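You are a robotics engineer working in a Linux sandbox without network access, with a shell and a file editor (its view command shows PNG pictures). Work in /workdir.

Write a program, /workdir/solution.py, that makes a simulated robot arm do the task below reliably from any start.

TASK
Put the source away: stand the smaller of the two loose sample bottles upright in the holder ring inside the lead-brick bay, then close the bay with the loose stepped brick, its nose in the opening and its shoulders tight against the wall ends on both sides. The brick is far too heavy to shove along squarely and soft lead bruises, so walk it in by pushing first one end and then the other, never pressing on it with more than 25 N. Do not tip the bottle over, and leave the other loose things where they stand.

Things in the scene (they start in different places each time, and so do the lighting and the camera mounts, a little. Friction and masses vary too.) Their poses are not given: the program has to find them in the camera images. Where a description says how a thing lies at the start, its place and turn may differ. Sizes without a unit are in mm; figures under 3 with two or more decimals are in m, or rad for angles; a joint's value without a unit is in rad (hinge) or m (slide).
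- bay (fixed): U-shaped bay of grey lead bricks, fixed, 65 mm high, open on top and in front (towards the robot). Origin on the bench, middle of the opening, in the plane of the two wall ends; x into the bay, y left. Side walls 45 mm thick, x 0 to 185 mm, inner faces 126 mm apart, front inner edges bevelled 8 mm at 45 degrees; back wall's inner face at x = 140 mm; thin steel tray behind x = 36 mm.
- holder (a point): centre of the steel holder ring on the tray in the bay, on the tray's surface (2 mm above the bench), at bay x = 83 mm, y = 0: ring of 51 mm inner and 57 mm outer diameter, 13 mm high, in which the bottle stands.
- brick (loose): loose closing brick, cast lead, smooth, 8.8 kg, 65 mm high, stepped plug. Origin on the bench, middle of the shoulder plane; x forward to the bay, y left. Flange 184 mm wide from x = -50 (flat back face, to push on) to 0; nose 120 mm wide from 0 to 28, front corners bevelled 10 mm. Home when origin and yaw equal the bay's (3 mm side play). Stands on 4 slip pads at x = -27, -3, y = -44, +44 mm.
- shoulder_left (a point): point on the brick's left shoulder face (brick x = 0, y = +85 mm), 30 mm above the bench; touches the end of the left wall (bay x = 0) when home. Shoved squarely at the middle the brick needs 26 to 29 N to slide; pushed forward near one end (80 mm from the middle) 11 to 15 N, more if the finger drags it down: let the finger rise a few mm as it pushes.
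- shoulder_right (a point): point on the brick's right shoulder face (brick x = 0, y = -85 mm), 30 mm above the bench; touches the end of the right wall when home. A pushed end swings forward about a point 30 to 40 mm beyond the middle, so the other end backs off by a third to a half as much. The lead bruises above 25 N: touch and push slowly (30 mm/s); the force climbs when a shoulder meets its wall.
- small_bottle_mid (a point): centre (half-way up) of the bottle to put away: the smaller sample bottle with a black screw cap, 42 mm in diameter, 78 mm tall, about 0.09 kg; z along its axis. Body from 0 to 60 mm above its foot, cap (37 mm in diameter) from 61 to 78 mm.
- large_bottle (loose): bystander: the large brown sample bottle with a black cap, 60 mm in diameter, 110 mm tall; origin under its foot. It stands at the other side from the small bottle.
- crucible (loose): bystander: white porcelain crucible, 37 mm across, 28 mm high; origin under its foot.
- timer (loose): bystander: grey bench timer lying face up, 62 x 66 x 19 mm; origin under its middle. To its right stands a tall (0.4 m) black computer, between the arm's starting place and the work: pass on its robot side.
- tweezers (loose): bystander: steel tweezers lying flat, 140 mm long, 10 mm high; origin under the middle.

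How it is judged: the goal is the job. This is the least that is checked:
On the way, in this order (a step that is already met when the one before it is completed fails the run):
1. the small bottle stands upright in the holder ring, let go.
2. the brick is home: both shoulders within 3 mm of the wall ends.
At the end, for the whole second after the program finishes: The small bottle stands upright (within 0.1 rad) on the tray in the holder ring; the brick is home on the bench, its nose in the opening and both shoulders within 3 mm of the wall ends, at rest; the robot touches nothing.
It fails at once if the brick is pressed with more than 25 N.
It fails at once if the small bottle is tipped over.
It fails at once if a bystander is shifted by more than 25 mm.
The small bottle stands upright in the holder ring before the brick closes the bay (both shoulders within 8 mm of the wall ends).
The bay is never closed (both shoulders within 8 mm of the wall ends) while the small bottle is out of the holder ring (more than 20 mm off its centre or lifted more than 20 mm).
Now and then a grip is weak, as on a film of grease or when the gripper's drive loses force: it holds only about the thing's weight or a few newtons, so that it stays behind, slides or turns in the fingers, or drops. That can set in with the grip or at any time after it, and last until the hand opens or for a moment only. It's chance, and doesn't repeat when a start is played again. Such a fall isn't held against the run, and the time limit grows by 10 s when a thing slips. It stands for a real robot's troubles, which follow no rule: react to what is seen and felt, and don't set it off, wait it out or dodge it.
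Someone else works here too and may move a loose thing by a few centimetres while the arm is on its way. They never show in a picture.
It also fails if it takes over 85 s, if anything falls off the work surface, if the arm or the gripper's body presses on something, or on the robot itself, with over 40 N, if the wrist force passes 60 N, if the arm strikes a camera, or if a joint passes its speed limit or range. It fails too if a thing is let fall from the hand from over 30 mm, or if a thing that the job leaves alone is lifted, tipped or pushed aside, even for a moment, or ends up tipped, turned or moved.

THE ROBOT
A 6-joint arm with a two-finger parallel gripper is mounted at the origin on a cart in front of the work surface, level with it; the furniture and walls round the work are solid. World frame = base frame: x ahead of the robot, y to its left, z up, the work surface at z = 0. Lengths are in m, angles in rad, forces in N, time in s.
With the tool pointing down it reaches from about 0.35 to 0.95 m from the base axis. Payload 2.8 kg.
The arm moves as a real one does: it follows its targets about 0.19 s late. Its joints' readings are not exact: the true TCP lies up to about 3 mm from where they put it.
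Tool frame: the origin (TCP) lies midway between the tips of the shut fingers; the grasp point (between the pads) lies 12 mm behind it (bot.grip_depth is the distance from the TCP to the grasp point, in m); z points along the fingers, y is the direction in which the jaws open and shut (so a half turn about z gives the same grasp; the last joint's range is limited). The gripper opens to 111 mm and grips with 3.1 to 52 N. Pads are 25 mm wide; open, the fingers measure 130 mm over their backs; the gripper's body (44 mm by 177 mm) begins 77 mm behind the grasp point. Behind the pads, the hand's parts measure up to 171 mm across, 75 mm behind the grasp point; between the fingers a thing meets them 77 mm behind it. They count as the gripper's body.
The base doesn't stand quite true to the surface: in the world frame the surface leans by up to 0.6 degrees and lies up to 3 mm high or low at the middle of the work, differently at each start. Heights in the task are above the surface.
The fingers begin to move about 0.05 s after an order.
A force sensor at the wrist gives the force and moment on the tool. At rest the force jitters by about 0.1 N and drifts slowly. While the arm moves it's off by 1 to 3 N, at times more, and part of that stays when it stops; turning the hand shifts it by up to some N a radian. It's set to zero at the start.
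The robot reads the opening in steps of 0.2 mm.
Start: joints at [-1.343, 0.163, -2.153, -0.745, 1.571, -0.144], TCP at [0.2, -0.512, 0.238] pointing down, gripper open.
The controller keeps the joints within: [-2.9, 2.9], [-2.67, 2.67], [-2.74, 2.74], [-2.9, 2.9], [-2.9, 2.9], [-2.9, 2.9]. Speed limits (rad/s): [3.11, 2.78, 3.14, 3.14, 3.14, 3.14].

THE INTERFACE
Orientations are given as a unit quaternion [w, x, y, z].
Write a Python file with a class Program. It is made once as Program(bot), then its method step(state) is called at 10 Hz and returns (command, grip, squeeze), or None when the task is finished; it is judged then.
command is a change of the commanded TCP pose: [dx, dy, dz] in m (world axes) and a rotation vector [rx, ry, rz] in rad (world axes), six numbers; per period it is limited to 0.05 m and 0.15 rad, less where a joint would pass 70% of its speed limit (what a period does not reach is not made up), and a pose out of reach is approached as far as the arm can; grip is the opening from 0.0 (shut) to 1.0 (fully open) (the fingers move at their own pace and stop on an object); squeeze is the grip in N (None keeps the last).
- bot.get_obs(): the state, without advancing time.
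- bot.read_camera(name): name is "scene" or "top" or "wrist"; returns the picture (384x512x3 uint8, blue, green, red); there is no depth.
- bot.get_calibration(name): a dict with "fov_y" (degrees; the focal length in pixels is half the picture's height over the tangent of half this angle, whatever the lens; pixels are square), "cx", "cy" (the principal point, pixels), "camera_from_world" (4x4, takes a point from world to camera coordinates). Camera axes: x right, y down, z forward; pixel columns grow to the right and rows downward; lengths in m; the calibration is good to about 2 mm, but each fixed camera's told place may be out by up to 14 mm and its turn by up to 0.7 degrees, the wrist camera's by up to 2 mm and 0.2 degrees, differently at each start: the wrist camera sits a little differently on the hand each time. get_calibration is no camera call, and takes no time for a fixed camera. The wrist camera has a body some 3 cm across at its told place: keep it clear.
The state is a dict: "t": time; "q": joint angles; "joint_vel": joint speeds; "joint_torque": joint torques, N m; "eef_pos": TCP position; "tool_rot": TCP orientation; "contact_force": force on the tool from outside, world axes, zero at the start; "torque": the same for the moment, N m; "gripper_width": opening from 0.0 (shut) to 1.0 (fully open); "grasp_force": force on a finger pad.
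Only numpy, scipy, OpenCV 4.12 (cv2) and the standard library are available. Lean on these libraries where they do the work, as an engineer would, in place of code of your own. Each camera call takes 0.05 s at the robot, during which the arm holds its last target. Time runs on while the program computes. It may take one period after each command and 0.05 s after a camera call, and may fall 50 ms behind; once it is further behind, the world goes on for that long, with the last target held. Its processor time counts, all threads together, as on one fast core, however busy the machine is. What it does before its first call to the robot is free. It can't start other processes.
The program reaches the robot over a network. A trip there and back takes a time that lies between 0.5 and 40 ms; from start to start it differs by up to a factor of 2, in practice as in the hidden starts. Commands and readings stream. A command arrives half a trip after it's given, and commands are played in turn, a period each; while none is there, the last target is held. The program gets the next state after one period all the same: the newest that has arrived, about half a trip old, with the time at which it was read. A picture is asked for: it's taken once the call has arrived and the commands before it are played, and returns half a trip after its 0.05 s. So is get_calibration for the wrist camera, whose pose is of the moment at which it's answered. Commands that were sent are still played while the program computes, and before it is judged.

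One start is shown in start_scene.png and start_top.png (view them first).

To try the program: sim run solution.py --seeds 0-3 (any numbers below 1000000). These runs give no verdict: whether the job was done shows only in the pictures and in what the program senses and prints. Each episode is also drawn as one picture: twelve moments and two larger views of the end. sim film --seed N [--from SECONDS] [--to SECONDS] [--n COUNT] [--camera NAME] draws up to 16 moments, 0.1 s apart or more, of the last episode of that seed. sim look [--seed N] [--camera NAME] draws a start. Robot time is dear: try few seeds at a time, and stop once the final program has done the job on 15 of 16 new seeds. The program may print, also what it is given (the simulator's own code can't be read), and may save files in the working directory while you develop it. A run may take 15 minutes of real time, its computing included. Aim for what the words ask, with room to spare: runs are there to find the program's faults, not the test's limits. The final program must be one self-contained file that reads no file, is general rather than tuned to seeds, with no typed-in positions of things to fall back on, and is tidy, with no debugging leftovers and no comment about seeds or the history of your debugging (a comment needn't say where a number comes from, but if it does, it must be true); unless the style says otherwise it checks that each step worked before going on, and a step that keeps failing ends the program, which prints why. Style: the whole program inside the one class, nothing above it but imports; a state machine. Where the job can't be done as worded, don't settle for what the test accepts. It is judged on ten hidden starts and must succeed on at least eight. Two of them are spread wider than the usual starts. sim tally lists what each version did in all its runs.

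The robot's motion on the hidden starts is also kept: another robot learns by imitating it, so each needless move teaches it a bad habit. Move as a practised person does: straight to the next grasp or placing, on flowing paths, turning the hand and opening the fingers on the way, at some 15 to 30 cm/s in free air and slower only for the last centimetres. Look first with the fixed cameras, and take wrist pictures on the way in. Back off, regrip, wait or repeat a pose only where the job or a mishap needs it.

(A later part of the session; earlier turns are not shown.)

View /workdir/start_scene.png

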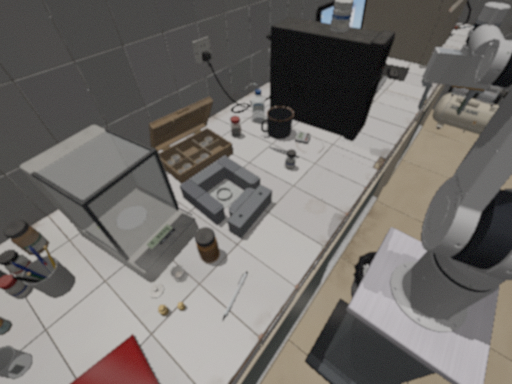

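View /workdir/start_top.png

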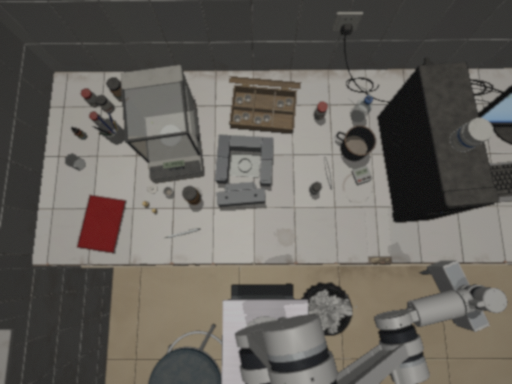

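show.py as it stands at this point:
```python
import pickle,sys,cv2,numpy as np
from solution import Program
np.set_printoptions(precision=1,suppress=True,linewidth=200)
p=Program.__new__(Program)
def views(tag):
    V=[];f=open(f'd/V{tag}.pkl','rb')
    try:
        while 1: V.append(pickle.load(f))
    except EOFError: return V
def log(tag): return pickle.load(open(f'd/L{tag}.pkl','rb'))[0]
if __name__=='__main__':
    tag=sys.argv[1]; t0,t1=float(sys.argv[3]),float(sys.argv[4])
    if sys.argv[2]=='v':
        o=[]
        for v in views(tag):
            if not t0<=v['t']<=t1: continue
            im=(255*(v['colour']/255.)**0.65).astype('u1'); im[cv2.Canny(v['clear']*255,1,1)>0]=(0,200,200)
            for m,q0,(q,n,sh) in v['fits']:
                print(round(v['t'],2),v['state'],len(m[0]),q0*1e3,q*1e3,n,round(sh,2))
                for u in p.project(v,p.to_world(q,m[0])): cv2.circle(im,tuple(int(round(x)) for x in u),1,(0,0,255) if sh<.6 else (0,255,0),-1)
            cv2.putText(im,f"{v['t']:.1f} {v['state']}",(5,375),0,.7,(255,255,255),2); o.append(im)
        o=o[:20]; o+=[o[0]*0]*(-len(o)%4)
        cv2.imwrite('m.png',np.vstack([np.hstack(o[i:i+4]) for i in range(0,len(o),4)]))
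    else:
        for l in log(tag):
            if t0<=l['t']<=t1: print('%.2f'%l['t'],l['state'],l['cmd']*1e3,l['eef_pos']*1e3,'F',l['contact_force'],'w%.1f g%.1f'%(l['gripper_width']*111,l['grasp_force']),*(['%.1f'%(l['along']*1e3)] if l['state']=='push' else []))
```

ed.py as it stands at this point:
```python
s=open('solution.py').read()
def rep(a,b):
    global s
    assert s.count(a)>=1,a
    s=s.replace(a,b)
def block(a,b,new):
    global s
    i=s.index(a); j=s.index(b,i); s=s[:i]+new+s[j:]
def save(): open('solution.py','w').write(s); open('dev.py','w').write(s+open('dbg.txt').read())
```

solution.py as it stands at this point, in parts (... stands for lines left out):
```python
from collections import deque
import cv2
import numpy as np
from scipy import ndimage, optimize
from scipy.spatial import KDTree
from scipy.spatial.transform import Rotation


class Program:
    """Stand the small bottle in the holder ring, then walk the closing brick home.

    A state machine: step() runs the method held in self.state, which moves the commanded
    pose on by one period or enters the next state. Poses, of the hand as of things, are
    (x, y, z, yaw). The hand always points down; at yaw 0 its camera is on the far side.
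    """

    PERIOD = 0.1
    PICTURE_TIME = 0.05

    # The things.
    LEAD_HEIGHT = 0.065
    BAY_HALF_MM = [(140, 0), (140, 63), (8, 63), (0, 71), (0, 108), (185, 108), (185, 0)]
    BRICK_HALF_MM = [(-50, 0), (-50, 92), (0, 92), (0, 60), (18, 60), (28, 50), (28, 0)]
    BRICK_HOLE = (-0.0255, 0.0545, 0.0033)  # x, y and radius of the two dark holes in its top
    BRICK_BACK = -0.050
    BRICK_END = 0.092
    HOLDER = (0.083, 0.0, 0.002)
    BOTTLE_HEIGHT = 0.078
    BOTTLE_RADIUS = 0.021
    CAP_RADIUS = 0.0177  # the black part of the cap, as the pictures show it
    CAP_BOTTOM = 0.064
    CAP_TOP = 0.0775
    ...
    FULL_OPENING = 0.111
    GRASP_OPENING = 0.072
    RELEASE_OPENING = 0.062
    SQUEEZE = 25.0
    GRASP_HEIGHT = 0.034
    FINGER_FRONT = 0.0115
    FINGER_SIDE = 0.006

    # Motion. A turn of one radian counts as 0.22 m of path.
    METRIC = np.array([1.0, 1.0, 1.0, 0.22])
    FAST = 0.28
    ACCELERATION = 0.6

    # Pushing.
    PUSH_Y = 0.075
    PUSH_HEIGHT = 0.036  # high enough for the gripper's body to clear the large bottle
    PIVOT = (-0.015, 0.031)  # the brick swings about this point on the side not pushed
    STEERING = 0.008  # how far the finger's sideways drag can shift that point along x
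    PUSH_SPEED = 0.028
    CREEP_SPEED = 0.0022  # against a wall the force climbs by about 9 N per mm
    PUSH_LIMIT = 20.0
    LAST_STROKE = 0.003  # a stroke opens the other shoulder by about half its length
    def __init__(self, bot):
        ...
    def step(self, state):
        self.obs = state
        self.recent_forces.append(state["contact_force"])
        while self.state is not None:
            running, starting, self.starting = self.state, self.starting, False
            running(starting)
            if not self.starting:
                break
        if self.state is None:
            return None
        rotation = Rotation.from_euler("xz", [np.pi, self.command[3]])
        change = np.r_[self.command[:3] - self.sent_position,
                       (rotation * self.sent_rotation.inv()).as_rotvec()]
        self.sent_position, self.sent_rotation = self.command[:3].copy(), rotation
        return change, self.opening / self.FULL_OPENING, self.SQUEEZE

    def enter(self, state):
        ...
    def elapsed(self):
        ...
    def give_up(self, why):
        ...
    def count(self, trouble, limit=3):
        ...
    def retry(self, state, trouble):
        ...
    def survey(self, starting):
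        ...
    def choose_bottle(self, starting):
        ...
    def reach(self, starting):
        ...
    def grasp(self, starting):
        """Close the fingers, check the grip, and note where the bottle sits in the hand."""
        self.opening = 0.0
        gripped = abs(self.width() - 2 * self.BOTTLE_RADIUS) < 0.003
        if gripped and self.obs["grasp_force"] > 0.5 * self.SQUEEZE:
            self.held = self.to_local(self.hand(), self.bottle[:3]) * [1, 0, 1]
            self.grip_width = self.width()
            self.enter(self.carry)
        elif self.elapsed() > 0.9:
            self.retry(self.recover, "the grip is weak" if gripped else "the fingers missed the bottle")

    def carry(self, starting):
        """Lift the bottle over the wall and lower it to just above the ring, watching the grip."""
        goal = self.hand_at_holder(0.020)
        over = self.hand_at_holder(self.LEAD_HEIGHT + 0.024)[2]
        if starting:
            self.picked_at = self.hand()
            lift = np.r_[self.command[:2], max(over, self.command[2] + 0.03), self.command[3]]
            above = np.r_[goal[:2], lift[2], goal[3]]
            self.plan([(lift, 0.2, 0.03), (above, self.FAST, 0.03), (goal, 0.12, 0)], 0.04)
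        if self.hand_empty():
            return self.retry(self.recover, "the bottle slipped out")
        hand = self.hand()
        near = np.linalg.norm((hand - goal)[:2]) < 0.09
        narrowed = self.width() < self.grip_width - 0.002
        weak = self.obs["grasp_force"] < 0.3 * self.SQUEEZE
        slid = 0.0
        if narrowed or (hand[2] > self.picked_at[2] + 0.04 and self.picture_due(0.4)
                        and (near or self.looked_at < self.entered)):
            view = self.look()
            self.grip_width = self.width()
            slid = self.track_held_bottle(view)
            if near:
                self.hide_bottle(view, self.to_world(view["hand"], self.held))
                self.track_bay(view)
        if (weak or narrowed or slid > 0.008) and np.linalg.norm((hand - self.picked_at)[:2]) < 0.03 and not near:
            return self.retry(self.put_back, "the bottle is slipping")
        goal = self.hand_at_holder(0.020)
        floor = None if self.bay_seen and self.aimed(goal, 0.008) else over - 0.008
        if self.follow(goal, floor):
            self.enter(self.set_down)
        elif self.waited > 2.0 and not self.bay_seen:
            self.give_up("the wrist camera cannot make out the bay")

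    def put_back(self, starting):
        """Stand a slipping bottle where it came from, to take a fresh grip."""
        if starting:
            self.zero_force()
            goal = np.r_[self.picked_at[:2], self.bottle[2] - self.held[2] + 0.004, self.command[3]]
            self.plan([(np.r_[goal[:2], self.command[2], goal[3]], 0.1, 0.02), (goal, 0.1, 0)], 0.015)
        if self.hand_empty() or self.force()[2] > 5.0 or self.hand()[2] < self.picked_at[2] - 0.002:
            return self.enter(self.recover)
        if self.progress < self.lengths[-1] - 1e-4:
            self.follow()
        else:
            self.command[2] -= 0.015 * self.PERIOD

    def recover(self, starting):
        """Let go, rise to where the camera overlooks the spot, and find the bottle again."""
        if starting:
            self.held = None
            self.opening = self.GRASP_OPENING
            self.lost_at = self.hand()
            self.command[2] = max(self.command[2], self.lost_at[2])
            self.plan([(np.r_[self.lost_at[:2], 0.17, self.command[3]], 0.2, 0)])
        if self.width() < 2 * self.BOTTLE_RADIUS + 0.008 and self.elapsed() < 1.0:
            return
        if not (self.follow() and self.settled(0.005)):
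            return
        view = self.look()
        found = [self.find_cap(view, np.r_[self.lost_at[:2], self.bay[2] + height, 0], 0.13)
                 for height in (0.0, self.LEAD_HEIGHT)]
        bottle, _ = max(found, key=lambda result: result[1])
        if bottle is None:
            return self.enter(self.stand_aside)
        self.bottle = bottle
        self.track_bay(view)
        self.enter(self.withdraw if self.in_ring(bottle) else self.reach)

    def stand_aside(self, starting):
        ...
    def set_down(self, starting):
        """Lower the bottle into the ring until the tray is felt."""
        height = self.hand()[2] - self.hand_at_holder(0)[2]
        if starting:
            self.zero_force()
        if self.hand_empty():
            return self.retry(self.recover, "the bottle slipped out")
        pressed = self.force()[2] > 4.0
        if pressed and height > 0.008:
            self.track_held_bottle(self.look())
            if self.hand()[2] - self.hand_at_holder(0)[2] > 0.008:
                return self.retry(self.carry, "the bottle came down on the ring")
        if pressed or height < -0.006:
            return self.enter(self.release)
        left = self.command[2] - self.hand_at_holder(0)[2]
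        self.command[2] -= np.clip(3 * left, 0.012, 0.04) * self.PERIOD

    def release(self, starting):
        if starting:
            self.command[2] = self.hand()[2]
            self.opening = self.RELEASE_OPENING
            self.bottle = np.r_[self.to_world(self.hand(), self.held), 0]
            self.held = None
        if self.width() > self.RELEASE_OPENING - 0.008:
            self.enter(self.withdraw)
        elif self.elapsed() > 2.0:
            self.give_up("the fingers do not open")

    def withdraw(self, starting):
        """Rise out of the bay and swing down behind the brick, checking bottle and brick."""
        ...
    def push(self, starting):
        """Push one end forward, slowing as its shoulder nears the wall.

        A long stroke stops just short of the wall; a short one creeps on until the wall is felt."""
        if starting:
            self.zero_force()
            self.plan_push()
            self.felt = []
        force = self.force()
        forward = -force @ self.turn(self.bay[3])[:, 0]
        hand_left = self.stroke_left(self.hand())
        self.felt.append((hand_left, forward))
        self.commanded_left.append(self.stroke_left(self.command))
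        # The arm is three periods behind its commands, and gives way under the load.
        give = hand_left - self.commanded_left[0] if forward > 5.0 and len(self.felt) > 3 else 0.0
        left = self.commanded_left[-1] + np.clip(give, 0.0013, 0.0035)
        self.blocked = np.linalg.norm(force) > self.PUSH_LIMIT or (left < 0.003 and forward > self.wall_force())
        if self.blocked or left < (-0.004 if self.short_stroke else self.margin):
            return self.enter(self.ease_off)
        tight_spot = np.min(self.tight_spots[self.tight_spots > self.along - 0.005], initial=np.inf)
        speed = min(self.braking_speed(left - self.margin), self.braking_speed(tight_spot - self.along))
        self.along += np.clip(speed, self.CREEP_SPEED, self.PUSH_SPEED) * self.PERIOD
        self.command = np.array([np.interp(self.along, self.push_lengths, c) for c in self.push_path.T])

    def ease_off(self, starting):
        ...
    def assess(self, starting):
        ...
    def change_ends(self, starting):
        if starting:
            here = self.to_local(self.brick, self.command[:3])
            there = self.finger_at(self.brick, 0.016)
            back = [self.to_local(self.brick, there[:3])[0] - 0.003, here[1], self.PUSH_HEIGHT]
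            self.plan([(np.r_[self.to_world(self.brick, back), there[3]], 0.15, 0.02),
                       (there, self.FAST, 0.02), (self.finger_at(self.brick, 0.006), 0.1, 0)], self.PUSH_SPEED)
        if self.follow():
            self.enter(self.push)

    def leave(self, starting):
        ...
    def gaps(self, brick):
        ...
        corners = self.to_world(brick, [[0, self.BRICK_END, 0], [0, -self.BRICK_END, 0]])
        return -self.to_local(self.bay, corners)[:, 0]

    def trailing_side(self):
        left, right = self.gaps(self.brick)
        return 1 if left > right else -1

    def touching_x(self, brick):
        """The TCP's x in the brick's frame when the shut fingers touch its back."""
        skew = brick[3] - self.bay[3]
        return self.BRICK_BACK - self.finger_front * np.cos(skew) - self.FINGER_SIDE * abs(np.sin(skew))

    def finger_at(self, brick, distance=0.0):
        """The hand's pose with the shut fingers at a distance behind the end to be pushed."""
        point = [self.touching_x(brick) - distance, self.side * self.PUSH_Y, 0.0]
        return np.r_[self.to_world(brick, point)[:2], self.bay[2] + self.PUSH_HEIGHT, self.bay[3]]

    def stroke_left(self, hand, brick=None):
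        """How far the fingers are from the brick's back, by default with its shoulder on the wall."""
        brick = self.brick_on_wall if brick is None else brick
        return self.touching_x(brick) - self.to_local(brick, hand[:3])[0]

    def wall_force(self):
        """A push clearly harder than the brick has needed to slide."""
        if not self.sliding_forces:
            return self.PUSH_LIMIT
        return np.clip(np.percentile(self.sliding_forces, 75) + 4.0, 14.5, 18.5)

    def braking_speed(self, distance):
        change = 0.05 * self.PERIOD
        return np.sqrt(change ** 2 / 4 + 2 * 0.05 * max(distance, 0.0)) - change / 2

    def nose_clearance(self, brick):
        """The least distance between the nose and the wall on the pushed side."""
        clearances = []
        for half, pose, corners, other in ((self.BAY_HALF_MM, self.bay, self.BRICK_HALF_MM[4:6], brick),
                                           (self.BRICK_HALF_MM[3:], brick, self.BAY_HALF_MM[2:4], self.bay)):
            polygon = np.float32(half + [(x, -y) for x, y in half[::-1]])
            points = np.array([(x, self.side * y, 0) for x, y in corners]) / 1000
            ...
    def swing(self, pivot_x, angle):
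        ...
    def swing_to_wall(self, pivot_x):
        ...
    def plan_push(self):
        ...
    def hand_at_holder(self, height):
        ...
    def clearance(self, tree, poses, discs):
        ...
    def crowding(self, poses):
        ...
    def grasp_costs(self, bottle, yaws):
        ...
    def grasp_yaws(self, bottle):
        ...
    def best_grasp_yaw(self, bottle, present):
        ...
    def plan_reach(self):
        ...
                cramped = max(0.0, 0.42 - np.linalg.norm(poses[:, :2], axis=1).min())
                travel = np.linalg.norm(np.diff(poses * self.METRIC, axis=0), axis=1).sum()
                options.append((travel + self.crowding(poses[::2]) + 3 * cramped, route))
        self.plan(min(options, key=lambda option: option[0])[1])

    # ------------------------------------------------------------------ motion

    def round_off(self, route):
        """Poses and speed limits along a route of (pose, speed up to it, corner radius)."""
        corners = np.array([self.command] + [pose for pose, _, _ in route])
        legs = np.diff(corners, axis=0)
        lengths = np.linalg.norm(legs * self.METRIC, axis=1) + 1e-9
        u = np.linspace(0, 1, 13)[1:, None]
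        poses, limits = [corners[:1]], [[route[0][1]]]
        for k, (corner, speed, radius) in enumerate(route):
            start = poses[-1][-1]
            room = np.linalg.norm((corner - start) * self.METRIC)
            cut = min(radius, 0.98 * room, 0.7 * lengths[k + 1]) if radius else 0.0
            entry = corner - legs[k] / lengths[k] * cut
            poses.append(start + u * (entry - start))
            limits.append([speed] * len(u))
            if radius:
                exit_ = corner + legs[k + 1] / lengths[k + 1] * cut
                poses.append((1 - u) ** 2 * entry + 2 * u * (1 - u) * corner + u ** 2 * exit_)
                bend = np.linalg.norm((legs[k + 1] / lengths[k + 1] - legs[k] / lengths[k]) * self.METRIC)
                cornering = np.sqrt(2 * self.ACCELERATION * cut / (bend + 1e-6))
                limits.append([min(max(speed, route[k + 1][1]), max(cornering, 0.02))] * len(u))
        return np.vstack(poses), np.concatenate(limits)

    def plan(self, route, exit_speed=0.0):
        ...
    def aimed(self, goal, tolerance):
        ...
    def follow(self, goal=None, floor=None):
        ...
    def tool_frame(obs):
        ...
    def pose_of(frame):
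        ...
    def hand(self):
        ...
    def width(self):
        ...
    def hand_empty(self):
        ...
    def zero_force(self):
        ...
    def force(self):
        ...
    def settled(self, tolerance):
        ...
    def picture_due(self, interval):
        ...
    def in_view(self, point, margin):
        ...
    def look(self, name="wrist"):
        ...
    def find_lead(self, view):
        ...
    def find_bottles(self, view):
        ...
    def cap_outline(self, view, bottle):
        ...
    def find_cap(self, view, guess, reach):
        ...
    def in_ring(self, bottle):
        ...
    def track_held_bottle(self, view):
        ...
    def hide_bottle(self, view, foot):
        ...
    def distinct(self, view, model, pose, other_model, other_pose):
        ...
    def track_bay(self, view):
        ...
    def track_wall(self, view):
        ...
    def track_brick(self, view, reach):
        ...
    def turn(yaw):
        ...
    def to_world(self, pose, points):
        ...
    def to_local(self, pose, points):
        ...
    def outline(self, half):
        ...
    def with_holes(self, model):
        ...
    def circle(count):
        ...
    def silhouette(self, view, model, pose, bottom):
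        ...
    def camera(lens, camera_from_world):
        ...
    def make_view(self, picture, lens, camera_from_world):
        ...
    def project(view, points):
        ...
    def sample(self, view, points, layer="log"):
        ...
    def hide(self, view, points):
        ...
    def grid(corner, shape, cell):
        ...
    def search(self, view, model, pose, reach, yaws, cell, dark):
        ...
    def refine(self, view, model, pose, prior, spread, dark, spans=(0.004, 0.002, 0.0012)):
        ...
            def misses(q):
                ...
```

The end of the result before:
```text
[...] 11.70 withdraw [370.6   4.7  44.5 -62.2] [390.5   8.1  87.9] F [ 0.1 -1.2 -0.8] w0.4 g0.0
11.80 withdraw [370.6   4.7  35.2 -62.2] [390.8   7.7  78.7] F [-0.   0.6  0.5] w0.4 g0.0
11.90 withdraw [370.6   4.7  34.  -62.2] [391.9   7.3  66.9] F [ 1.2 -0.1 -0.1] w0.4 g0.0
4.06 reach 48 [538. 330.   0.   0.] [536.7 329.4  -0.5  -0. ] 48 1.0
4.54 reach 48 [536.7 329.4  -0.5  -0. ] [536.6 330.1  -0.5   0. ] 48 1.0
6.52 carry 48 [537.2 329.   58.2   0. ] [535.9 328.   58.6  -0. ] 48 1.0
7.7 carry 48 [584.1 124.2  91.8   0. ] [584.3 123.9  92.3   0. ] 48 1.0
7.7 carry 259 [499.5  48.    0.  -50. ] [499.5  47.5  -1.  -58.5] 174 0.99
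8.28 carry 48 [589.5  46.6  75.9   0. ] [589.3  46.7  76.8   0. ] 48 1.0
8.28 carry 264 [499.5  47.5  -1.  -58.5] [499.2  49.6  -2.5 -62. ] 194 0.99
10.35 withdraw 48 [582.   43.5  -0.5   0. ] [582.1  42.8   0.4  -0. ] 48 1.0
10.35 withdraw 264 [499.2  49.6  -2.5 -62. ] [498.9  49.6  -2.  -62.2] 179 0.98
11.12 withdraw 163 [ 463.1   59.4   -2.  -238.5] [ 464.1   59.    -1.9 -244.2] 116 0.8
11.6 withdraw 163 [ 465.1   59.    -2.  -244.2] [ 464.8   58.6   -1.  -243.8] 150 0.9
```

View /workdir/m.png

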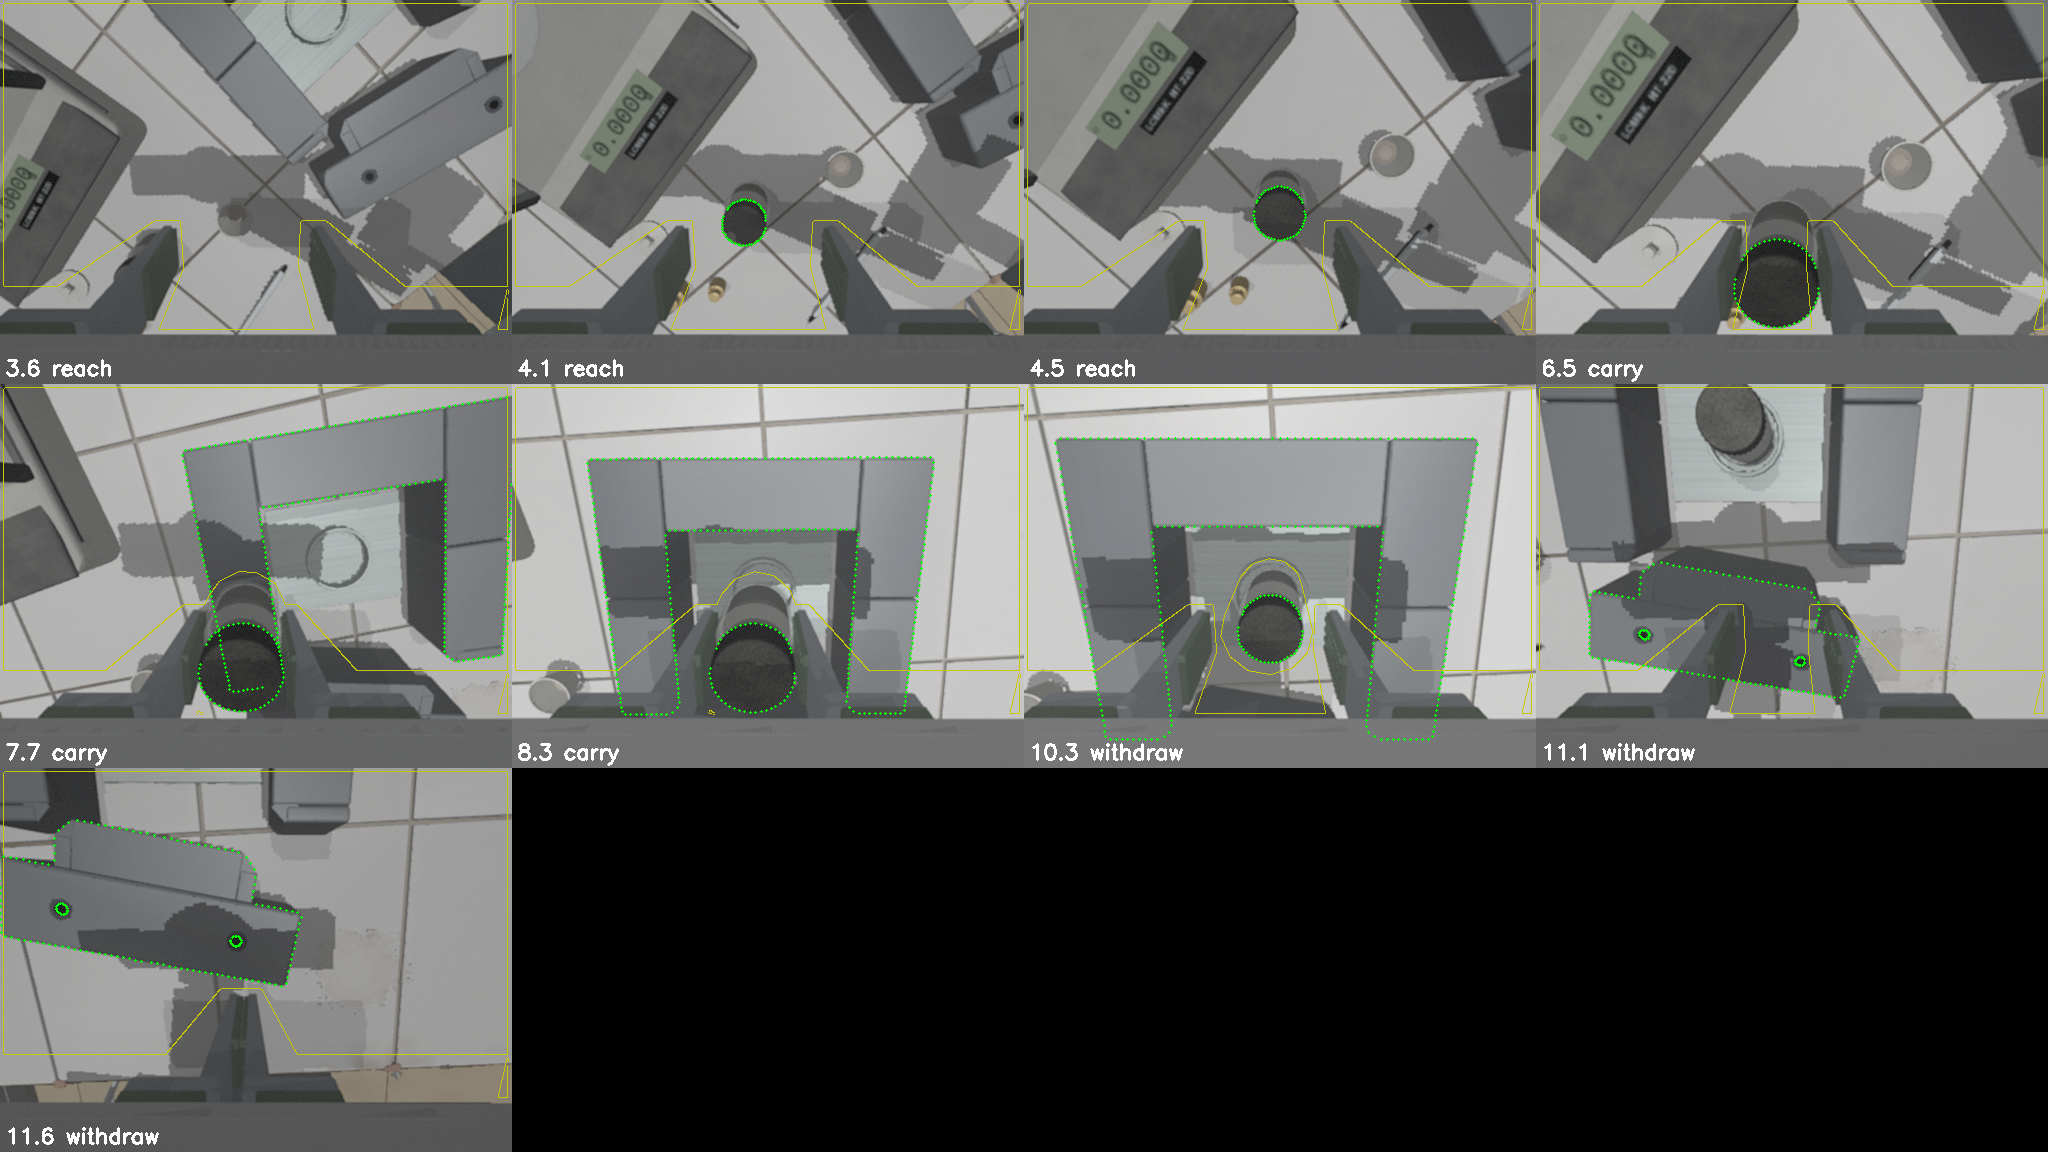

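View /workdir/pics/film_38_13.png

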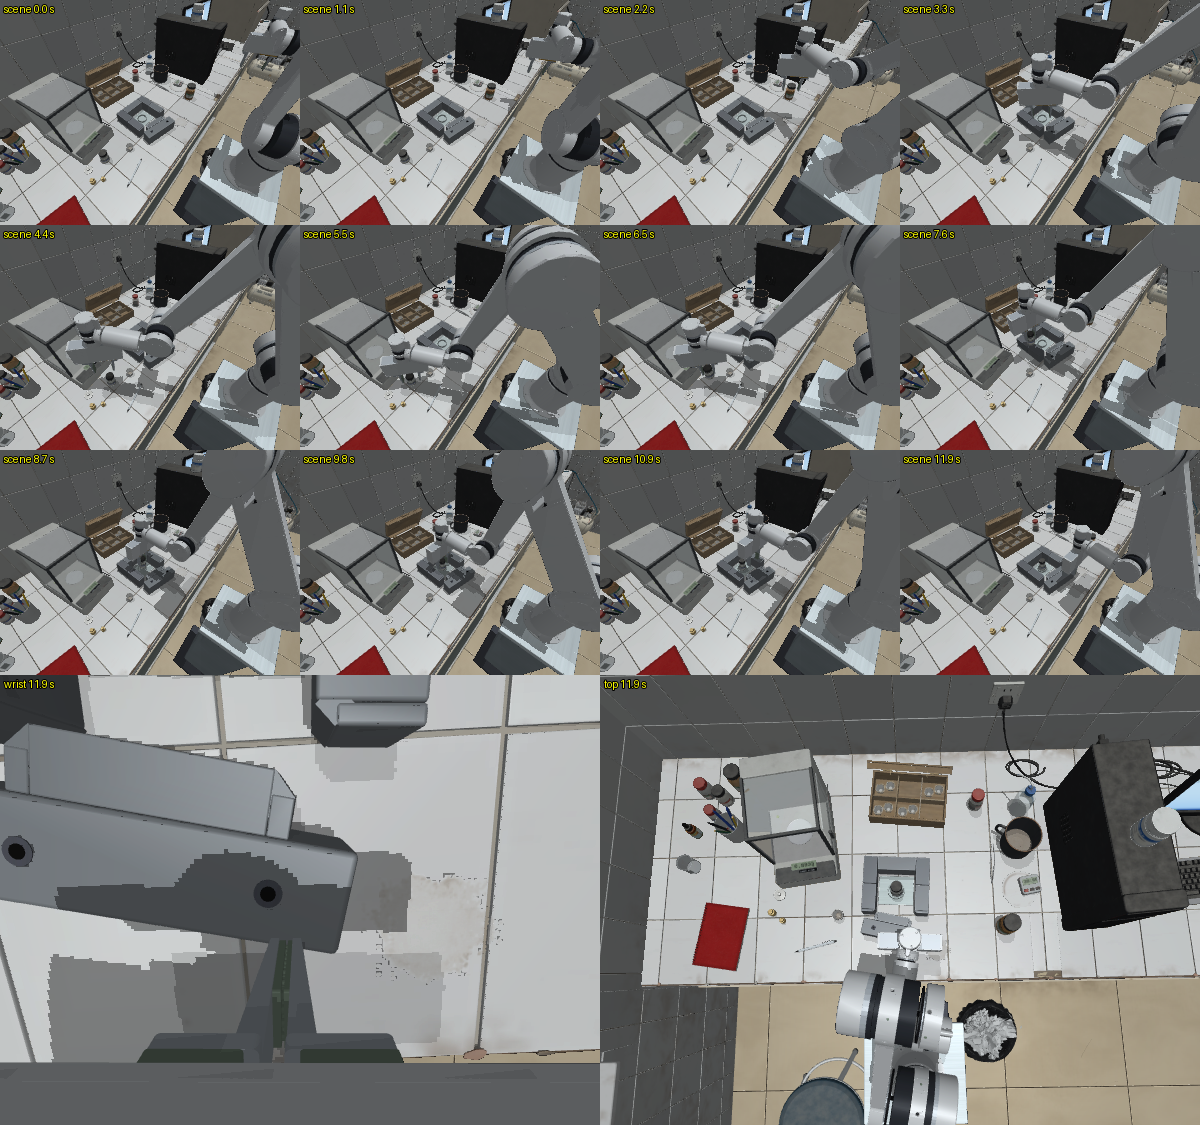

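```bash
cd /workdir; cat > kin.py <<'E'
from show import *
import glob
from scipy import optimize
np.set_printoptions(precision=4)
for tag,a,b in (('3502',14.8,16.1),('5070',11.2,12)):
    for l in log(tag):
        if a<l['t']<b: print(round(l['t'],2),l['q'],l['eef_pos'],l['tool_rot'])
Q=[];X=[]
for f in glob.glob('d/L*.pkl'):
    for l in pickle.load(open(f,'rb'))[0]: Q.append(l['q']);X.append(l['eef_pos'])
Q=np.array(Q);X=np.array(X); print(Q.min(0),Q.max(0))
r=X[:,0]*np.cos(Q[:,0])+X[:,1]*np.sin(Q[:,0]); t=-X[:,0]*np.sin(Q[:,0])+X[:,1]*np.cos(Q[:,0])
print('side offset',t.mean(),t.std())
for s3 in (1,-1):
  for s4 in (1,-1):
    a=Q[:,1];b=a+s3*Q[:,2];c=b+s4*Q[:,3]
    print(s3,s4,'c',c.mean(),c.std())
    A=np.c_[np.sin(a),np.cos(a),np.sin(b),np.cos(b),c-c.mean(),a*0+1]
    for y in (r,X[:,2]):
        k=np.linalg.lstsq(A,y,rcond=None)[0]; print('   ',k,(A@k-y).std())
E
python3 kin.py
```

```text
14.81 [-0.1541  0.3842 -2.6087 -1.413   1.571  -0.0818] [0.4321 0.013  0.1027] [-0.0006  0.9993 -0.0361 -0.0045]
14.91 [-0.1443  0.3741 -2.653  -1.4492  1.571  -0.0716] [0.4168 0.0194 0.1031] [-0.0005  0.9993 -0.0363 -0.0035]
15.01 [-0.134   0.371  -2.698  -1.4927  1.571  -0.061 ] [0.4012 0.0258 0.1025] [-0.0004  0.9993 -0.0365 -0.0028]
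15.11 [-0.1221  0.3824 -2.7257 -1.5397  1.571  -0.049 ] [0.3935 0.0315 0.1017] [-0.      0.9993 -0.0365  0.0012]
15.28 [-0.1081  0.4703 -2.7382 -1.6333  1.571  -0.0361] [0.3896 0.0374 0.0857] [-0.0002  0.9993 -0.036  -0.0022]
15.38 [-0.1059  0.5291 -2.7402 -1.6934  1.571  -0.0339] [0.3896 0.0382 0.0759] [-0.0003  0.9993 -0.036  -0.0026]
15.47 [-0.1056  0.6029 -2.7403 -1.7704  1.5712 -0.0334] [0.3907 0.0382 0.0644] [-0.0003  0.9993 -0.0361 -0.001 ]
15.57 [-0.1056  0.6787 -2.7403 -1.8357  1.571  -0.0333] [0.3877 0.0385 0.0496] [-0.0005  0.9993 -0.0361 -0.0062]
15.68 [-0.1057  0.728  -2.7403 -1.8744  1.571  -0.0333] [0.3844 0.0389 0.0392] [-0.0009  0.9993 -0.0362 -0.0115]
15.78 [-0.1048  0.7431 -2.7395 -1.8888  1.571  -0.0321] [0.3843 0.0392 0.0366] [-0.0009  0.9993 -0.0363 -0.0114]
15.88 [-0.1022  0.7432 -2.7313 -1.8897  1.5709 -0.031 ] [0.389  0.0397 0.0376] [-0.0005  0.9993 -0.0356 -0.007 ]
15.97 [-0.0998  0.7431 -2.7247 -1.8864  1.5706 -0.0302] [0.3919 0.0402 0.0376] [-0.0003  0.9994 -0.0348 -0.0053]
16.07 [-0.0984  0.7401 -2.717  -1.8745  1.5707 -0.0293] [0.3942 0.0406 0.037 ] [-0.0003  0.9994 -0.0345 -0.0059]
11.22 [-0.1462  0.3881 -2.6047 -1.4132  1.5708 -0.0882] [0.4336 0.0162 0.1021] [-0.0005  0.9996 -0.029  -0.0044]
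11.32 [-0.158   0.3777 -2.6498 -1.45    1.5708 -0.1001] [0.4183 0.0135 0.1026] [-0.0004  0.9996 -0.0289 -0.0033]
11.43 [-0.1686  0.3722 -2.6956 -1.489   1.5708 -0.111 ] [0.4022 0.0118 0.1018] [-0.0006  0.9996 -0.0288 -0.004 ]
11.53 [-0.177   0.3764 -2.7244 -1.527   1.5708 -0.1191] [0.3937 0.01   0.1016] [-0.0002  0.9996 -0.0289 -0.0015]
11.7 [-0.1833  0.4539 -2.7379 -1.6144  1.5708 -0.1251] [0.3905 0.0081 0.0879] [-0.0005  0.9996 -0.0291 -0.0033]
11.8 [-0.1842  0.5093 -2.7398 -1.6708  1.5708 -0.1263] [0.3908 0.0077 0.0787] [-0.0006  0.9996 -0.029  -0.0037]
11.9 [-0.1848  0.5833 -2.7399 -1.7473  1.5708 -0.127 ] [0.3919 0.0073 0.0669] [-0.0004  0.9996 -0.0289 -0.0025]
[-1.3435 -0.0527 -2.7403 -1.9678  1.5564 -2.3413] [ 0.4494  0.8406 -1.8159 -0.7445  1.5725  1.1657]
side offset 0.07910701695370548 0.0002263279493893731
1 1 c -3.150667238815301 0.36498072191854225
    [-0.1514  0.4307 -0.0255  0.3886 -0.0193  0.2922] 0.0022857723295403166
    [ 0.4123 -0.0549  0.1123 -0.7135  0.3779 -0.1388] 0.009392323531955408
1 -1 c -0.29036358731714723 0.32971043109702697
    [-0.556   0.5936 -0.0263  0.3463  0.234   0.3961] 0.0017490190596827285
    [-0.801   0.6242 -0.0043  0.0531  0.3199  0.0417] 0.010823572378244556
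-1 1 c 1.5730917353916112 0.006390322567590174
    [ 0.4161 -0.      0.3506 -0.     -0.2326  0.2187] 7.363616257634959e-06
    [ 0.      0.4162 -0.      0.3506 -0.2184  0.065 ] 8.131667486376495e-06
-1 -1 c 4.433395386889764 0.4979252521331476
    [ 0.4117 -0.0038  0.5312  0.0372  0.0895  0.2362] 0.0010476543427526764
    [-0.0042  0.4127  0.1699  0.3856  0.0842  0.0815] 0.0009820035760037358
```

```bash
cd /workdir; python3 - <<'E'
from ed import *
rep('''    # Motion. A turn''','''    # The arm: its plane's offset from the base axis, and the ring about (radius, height) in that
    # plane which the TCP cannot enter with the hand vertical, because the elbow is fully folded.
    ARM_OFFSET = 0.079
    FOLD_CENTRE = (0.219, 0.065)
    FOLD_RADIUS = 0.166

    # Motion. A turn''')
rep('''        rotation = Rotation.from_euler("xz", [np.pi, self.command[3]])
''','''        bearing = np.arctan2(self.command[1], self.command[0])
        rotation = (Rotation.from_rotvec(self.lean(self.command) * self.turn(bearing)[:, 1])
                    * Rotation.from_euler("xz", [np.pi, self.command[3]]))
''')
rep('''    def round_off(''','''    def lean(self, pose):
        """The tilt of the fingers towards the base that keeps a near pose within reach."""
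        radius = np.sqrt(pose[0] ** 2 + pose[1] ** 2 - self.ARM_OFFSET ** 2)
        rise = pose[2] - self.FOLD_CENTRE[1]
        nearest = self.FOLD_CENTRE[0] + np.sqrt(max(self.FOLD_RADIUS ** 2 - rise ** 2, 0.0)) + 0.008
        return 0.008 * np.logaddexp(0, (nearest - radius) / 0.008) / 0.23

    def round_off(''')
rep("The hand always points down; at yaw 0 its camera is on the far side.","The hand points down, leaning only close to the base; at yaw 0 its\n    camera is on the far side.")
block("    def touching_x(","    def wall_force",'''    def stroke_left(self, hand, brick=None):
        """How far the shut fingers are from the brick's back, by default with its shoulder on the wall."""
        brick = self.brick_on_wall if brick is None else brick
        skew = brick[3] - self.bay[3]
        front = self.finger_front + np.tan(self.lean(hand)) * (self.bay[2] + self.LEAD_HEIGHT - hand[2])
        depth = front * np.cos(skew) + self.FINGER_SIDE * abs(np.sin(skew))
        return self.BRICK_BACK - depth - self.to_local(brick, hand[:3])[0]

    def finger_at(self, brick, distance=0.0):
        """The hand's pose with the shut fingers at a distance behind the end to be pushed."""
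        point = [self.BRICK_BACK - self.finger_front - distance, self.side * self.PUSH_Y, 0.0]
        hand = np.r_[self.to_world(brick, point)[:2], self.bay[2] + self.PUSH_HEIGHT, self.bay[3]]
        for _ in range(2):
            hand[:3] += (self.stroke_left(hand, brick) - distance) * self.turn(brick[3])[:, 0]
        return hand

''')
rep('''        give = hand_left - self.commanded_left[0] if forward > 5.0 and len(self.felt) > 3 else 0.0
        left = self.commanded_left[-1] + np.clip(give, 0.0013, 0.0035)
''','''        behind = hand_left - self.commanded_left[0]
        give = min(behind, 0.0035) if forward > 7.0 and len(self.felt) > 3 else min(behind, 0.0) + 0.0013
        left = self.commanded_left[-1] + give
''')
rep('''            back = [self.to_local(self.brick, there[:3])[0] - 0.003, here[1], self.PUSH_HEIGHT]
''','''            back = [here[0] + self.stroke_left(self.command, self.brick) - 0.019, here[1], self.PUSH_HEIGHT]
''')
block('''        if self.hand_empty() or self.force()[2] > 5.0''',"    def recover",'''        if self.hand_empty():
            return self.enter(self.recover)
        lowest = self.picked_at[2] - 0.003
        if self.force()[2] > 5.0 or (self.command[2] <= lowest and self.settled(0.004)):
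            return self.enter(self.regrip)
        if self.progress < self.lengths[-1] - 1e-4:
            self.follow()
        else:
            self.command[2] = max(self.command[2] - 0.015 * self.PERIOD, lowest)

    def regrip(self, starting):
        """Open the fingers round the standing bottle, see that it is there, and grasp again."""
        if starting:
            self.opening = self.GRASP_OPENING
            self.command[2] = self.hand()[2]
            self.plan([(np.r_[self.command[:2], self.bottle[2] + self.GRASP_HEIGHT, self.command[3]], 0.1, 0)])
        if self.width() < self.GRASP_OPENING - 0.012 and self.elapsed() < 1.0:
            return
        if self.follow() and self.settled(0.004):
            seen, _ = self.find_cap(self.look(), self.bottle, 0.008)
            if seen is None:
                return self.enter(self.recover)
            self.bottle = seen
            self.enter(self.grasp)

''')
rep('''self.retry(self.recover, "the grip is weak" if gripped else "the fingers missed the bottle")''','''self.retry(*((self.regrip, "the grip is weak") if gripped else (self.recover, "the grasp missed")))''')
save()
E
python3 show.py 1539 v 12 45; sim run dev.py --seeds 7,13,14,15
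```

View /workdir/m.png

```text
12.28 withdraw 162 [ 458.3  -95.7   -4.4 -265.7] [ 459.   -96.9   -5.  -252.2] 89 0.66
12.74 withdraw 155 [ 459.   -94.9   -4.4 -264.2] [ 459.1  -94.8   -4.7 -259.6] 140 0.9
16.01 assess 148 [469.3 -91.2  -4.4 108.4] [469.9 -91.7  -4.7 100.5] 65 0.88
16.01 assess 264 [ 493.  -105.4   -4.4 -116.7] [ 492.5 -104.3   -4.4 -116.7] 31 1.0
21.98 assess 155 [ 479.5  -98.9   -4.4 -245.5] [ 480.1  -98.8   -4.  -241.5] 85 0.98
21.98 assess 259 [ 492.5 -104.3   -4.4 -116.7] [ 492.7 -104.7   -4.4 -116.7] 26 0.88
24.84 assess 155 [ 485.5 -100.3   -4.4  -41.5] [ 487.  -100.7   -4.6  -59.7] 76 0.97
24.84 assess 258 [ 492.7 -104.7   -4.4 -116.7] [ 492.4 -104.3   -4.3 -116.7] 29 1.0
28.51 assess 147 [ 488.9 -103.2   -4.3 -167.7] [ 488.2 -103.7   -4.1 -189.4] 75 0.69
28.51 assess 257 [ 492.4 -104.3   -4.3 -116.7] [ 493.9 -104.9   -4.3 -116.7] 26 0.92
31.18 assess 158 [ 491.4 -103.1   -4.3  -97.4] [ 491.9 -103.1   -4.6 -103.5] 77 0.95
31.18 assess 257 [ 493.9 -104.9   -4.3 -116.7] [ 492.9 -104.3   -4.2 -116.7] 30 1.0
34.25 assess 147 [ 491.5 -103.4   -4.2 -139.5] [ 492.2 -103.4   -4.2 -131.6] 74 1.0
34.25 assess 250 [ 492.9 -104.3   -4.2 -116.7] [ 493.1 -104.8   -4.2 -116.7] 25 1.0
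37.02 assess 148 [ 492.8 -104.3   -4.2 -119.6] [ 493.8 -103.7   -3.9 -122.8] 74 1.0
37.02 assess 248 [ 493.1 -104.8   -4.2 -116.7] [ 493.  -104.3   -4.2 -116.7] 28 1.0
39.18 assess 144 [ 491.8 -103.7   -4.2 -138.8] [ 493.  -103.6   -4.2 -124.7] 74 0.95
39.18 assess 249 [ 493.  -104.3   -4.2 -116.7] [ 493.3 -104.9   -4.2 -116.7] 25 1.0
seed 7: ran (40.18 s, 0.26 s of it while the program computed)
  peaks (forces smoothed over 0.04 s; joint_speed as a share of its limit): {'wrist_N': 18.79, 'joint_speed': 0.3}
  printed:
    tag 3502
    Brick home after 8 pushes, the last of 1.7 mm.
    (0.07, reach) (4.57, grasp) (4.97, carry) (7.43, set_down) (8.33, release) (8.63, withdraw, [0.2, -0.3, 2.7]) (10.83, push, [43.7, 22.0], 4.1) (13.5, change_ends, [2.8, 39.6], 3.3, F14.9, , n14.5) (17.07, change_ends, [22.9, 2.0], 0.6, F11.6, , n5.1) (19.83, change_ends, [2.4, 12.8], 1.5, F12.9, , n2.9) (23.8, change_ends, [9.6, -0.3], 0.8, F18.5, B, n0.5) (27.47, change_ends, [-0.2, 4.6], 1.5, F17.7, B, n3.7) (30.93, change_ends, [2.0, -0.2], 0.8, F16.4, B, n1.8) (34.7, change_ends, [-0.2, 1.0], 1.4, F18.4, B, n4.2) (38.47, leave, [0.2, -0.2], 1.0, F17.8, B, n4.0) (38.87, None)
seed 13: ran (55.43 s, 0.33 s of it while the program computed)
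  peaks (forces smoothed over 0.04 s; joint_speed as a share of its limit): {'wrist_N': 21.28, 'joint_speed': 0.32}; upsets: ['small_bottle was moved 32 mm at 3.3 s']
  printed:
    tag 5070
    Brick home after 9 pushes, the last of 2.3 mm.
    (0.08, reach) (5.42, grasp) (5.83, carry) (8.68, set_down) (9.48, release) (9.78, withdraw, [-0.4, -0.7, 3.5]) (12.01, push, [17.9, 51.2], 9.4) (15.28, change_ends, [43.3, 5.9], 7.8, F11.9, , n9.2) (21.86, change_ends, [8.7, 22.4], 7.2, F20.4, B, n12.6) (24.73, change_ends, [19.0, 2.4], 6.4, F10.5, , n-0.7) (32.51, change_ends, [8.4, 11.2], 3.6, F20.2, B, n6.1) (36.39, change_ends, [13.6, -0.2], 2.8, F17.3, B, n-0.8) (42.57, change_ends, [-0.4, 6.5], 0.9, F17.4, B, n2.7) (46.25, change_ends, [2.5, -0.1], 0.9, F16.5, B, n1.6) (49.83, change_ends, [-0.4, 1.5], 0.9, F16.6, B, n3.6) (53.71, leave, [-0.2, -0.1], 0.9, F15.7, B, n3.9) (54.11, None)
seed 14: ran (40.08 s, 0.33 s of it while the program computed)
  peaks (forces smoothed over 0.04 s; joint_speed as a share of its limit): {'wrist_N': 19.24, 'joint_speed': 0.26}
  printed:
    tag 30
    Brick home after 8 pushes, the last of 1.6 mm.
    (0.09, reach) (5.0, grasp) (5.4, carry) (8.29, set_down) (9.29, release) (9.59, withdraw, [1.0, -0.5, 2.5]) (11.73, push, [37.5, 23.4], -1.0) (14.21, change_ends, [2.8, 41.0], 1.0, F11.4, , n13.4) (17.58, change_ends, [22.0, 3.8], -0.2, F13.1, , n5.8) (20.27, change_ends, [2.0, 14.5], 0.5, F11.0, , n2.6) (24.25, change_ends, [9.3, -0.1], -0.1, F16.1, B, n1.5) (27.52, change_ends, [-0.1, 5.3], 0.6, F17.8, B, n2.7) (31.5, change_ends, [2.1, -0.1], 0.2, F19.0, B, n2.4) (34.67, change_ends, [-0.1, 1.3], 0.5, F17.4, B, n3.3) (38.36, leave, [-0.1, -0.1], 0.3, F18.5, B, n3.3) (38.76, None)
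seed 15: ran (40.88 s, 0.33 s of it while the program computed)
  peaks (forces smoothed over 0.04 s; joint_speed as a share of its limit): {'wrist_N': 19.04, 'joint_speed': 0.3}
  printed:
    tag 3642
    Brick home after 8 pushes, the last of 1.6 mm.
    (0.09, reach) (5.1, grasp) (5.5, carry) (8.48, set_down) (9.28, release) (9.58, withdraw, [1.3, -1.1, 5.0]) (12.03, push, [24.9, 35.2], -4.9) (14.3, change_ends, [37.4, 3.9], -3.5, F14.1, , n13.9) (17.68, change_ends, [3.0, 24.0], -0.2, F11.6, , n6.1) (20.47, change_ends, [13.5, 2.4], -1.0, F11.5, , n2.6) (24.54, change_ends, [-0.3, 10.8], 0.0, F17.1, B, n1.1) (28.12, change_ends, [5.1, -0.3], -0.7, F17.4, B, n2.8) (31.7, change_ends, [-0.2, 2.4], -0.1, F18.1, B, n2.4) (35.38, change_ends, [0.6, -0.2], -0.6, F16.0, B, n3.4) (39.16, leave, [-0.1, 0.2], 0.1, F17.0, B, n2.9) (39.56, None)
seed 7 drawn, picture: /workdir/pics/film_42_7.png
seed 13 drawn, picture: /workdir/pics/film_42_13.png
seed 14 drawn, picture: /workdir/pics/film_42_14.png
seed 15 drawn, picture: /workdir/pics/film_42_15.png
4 run
```

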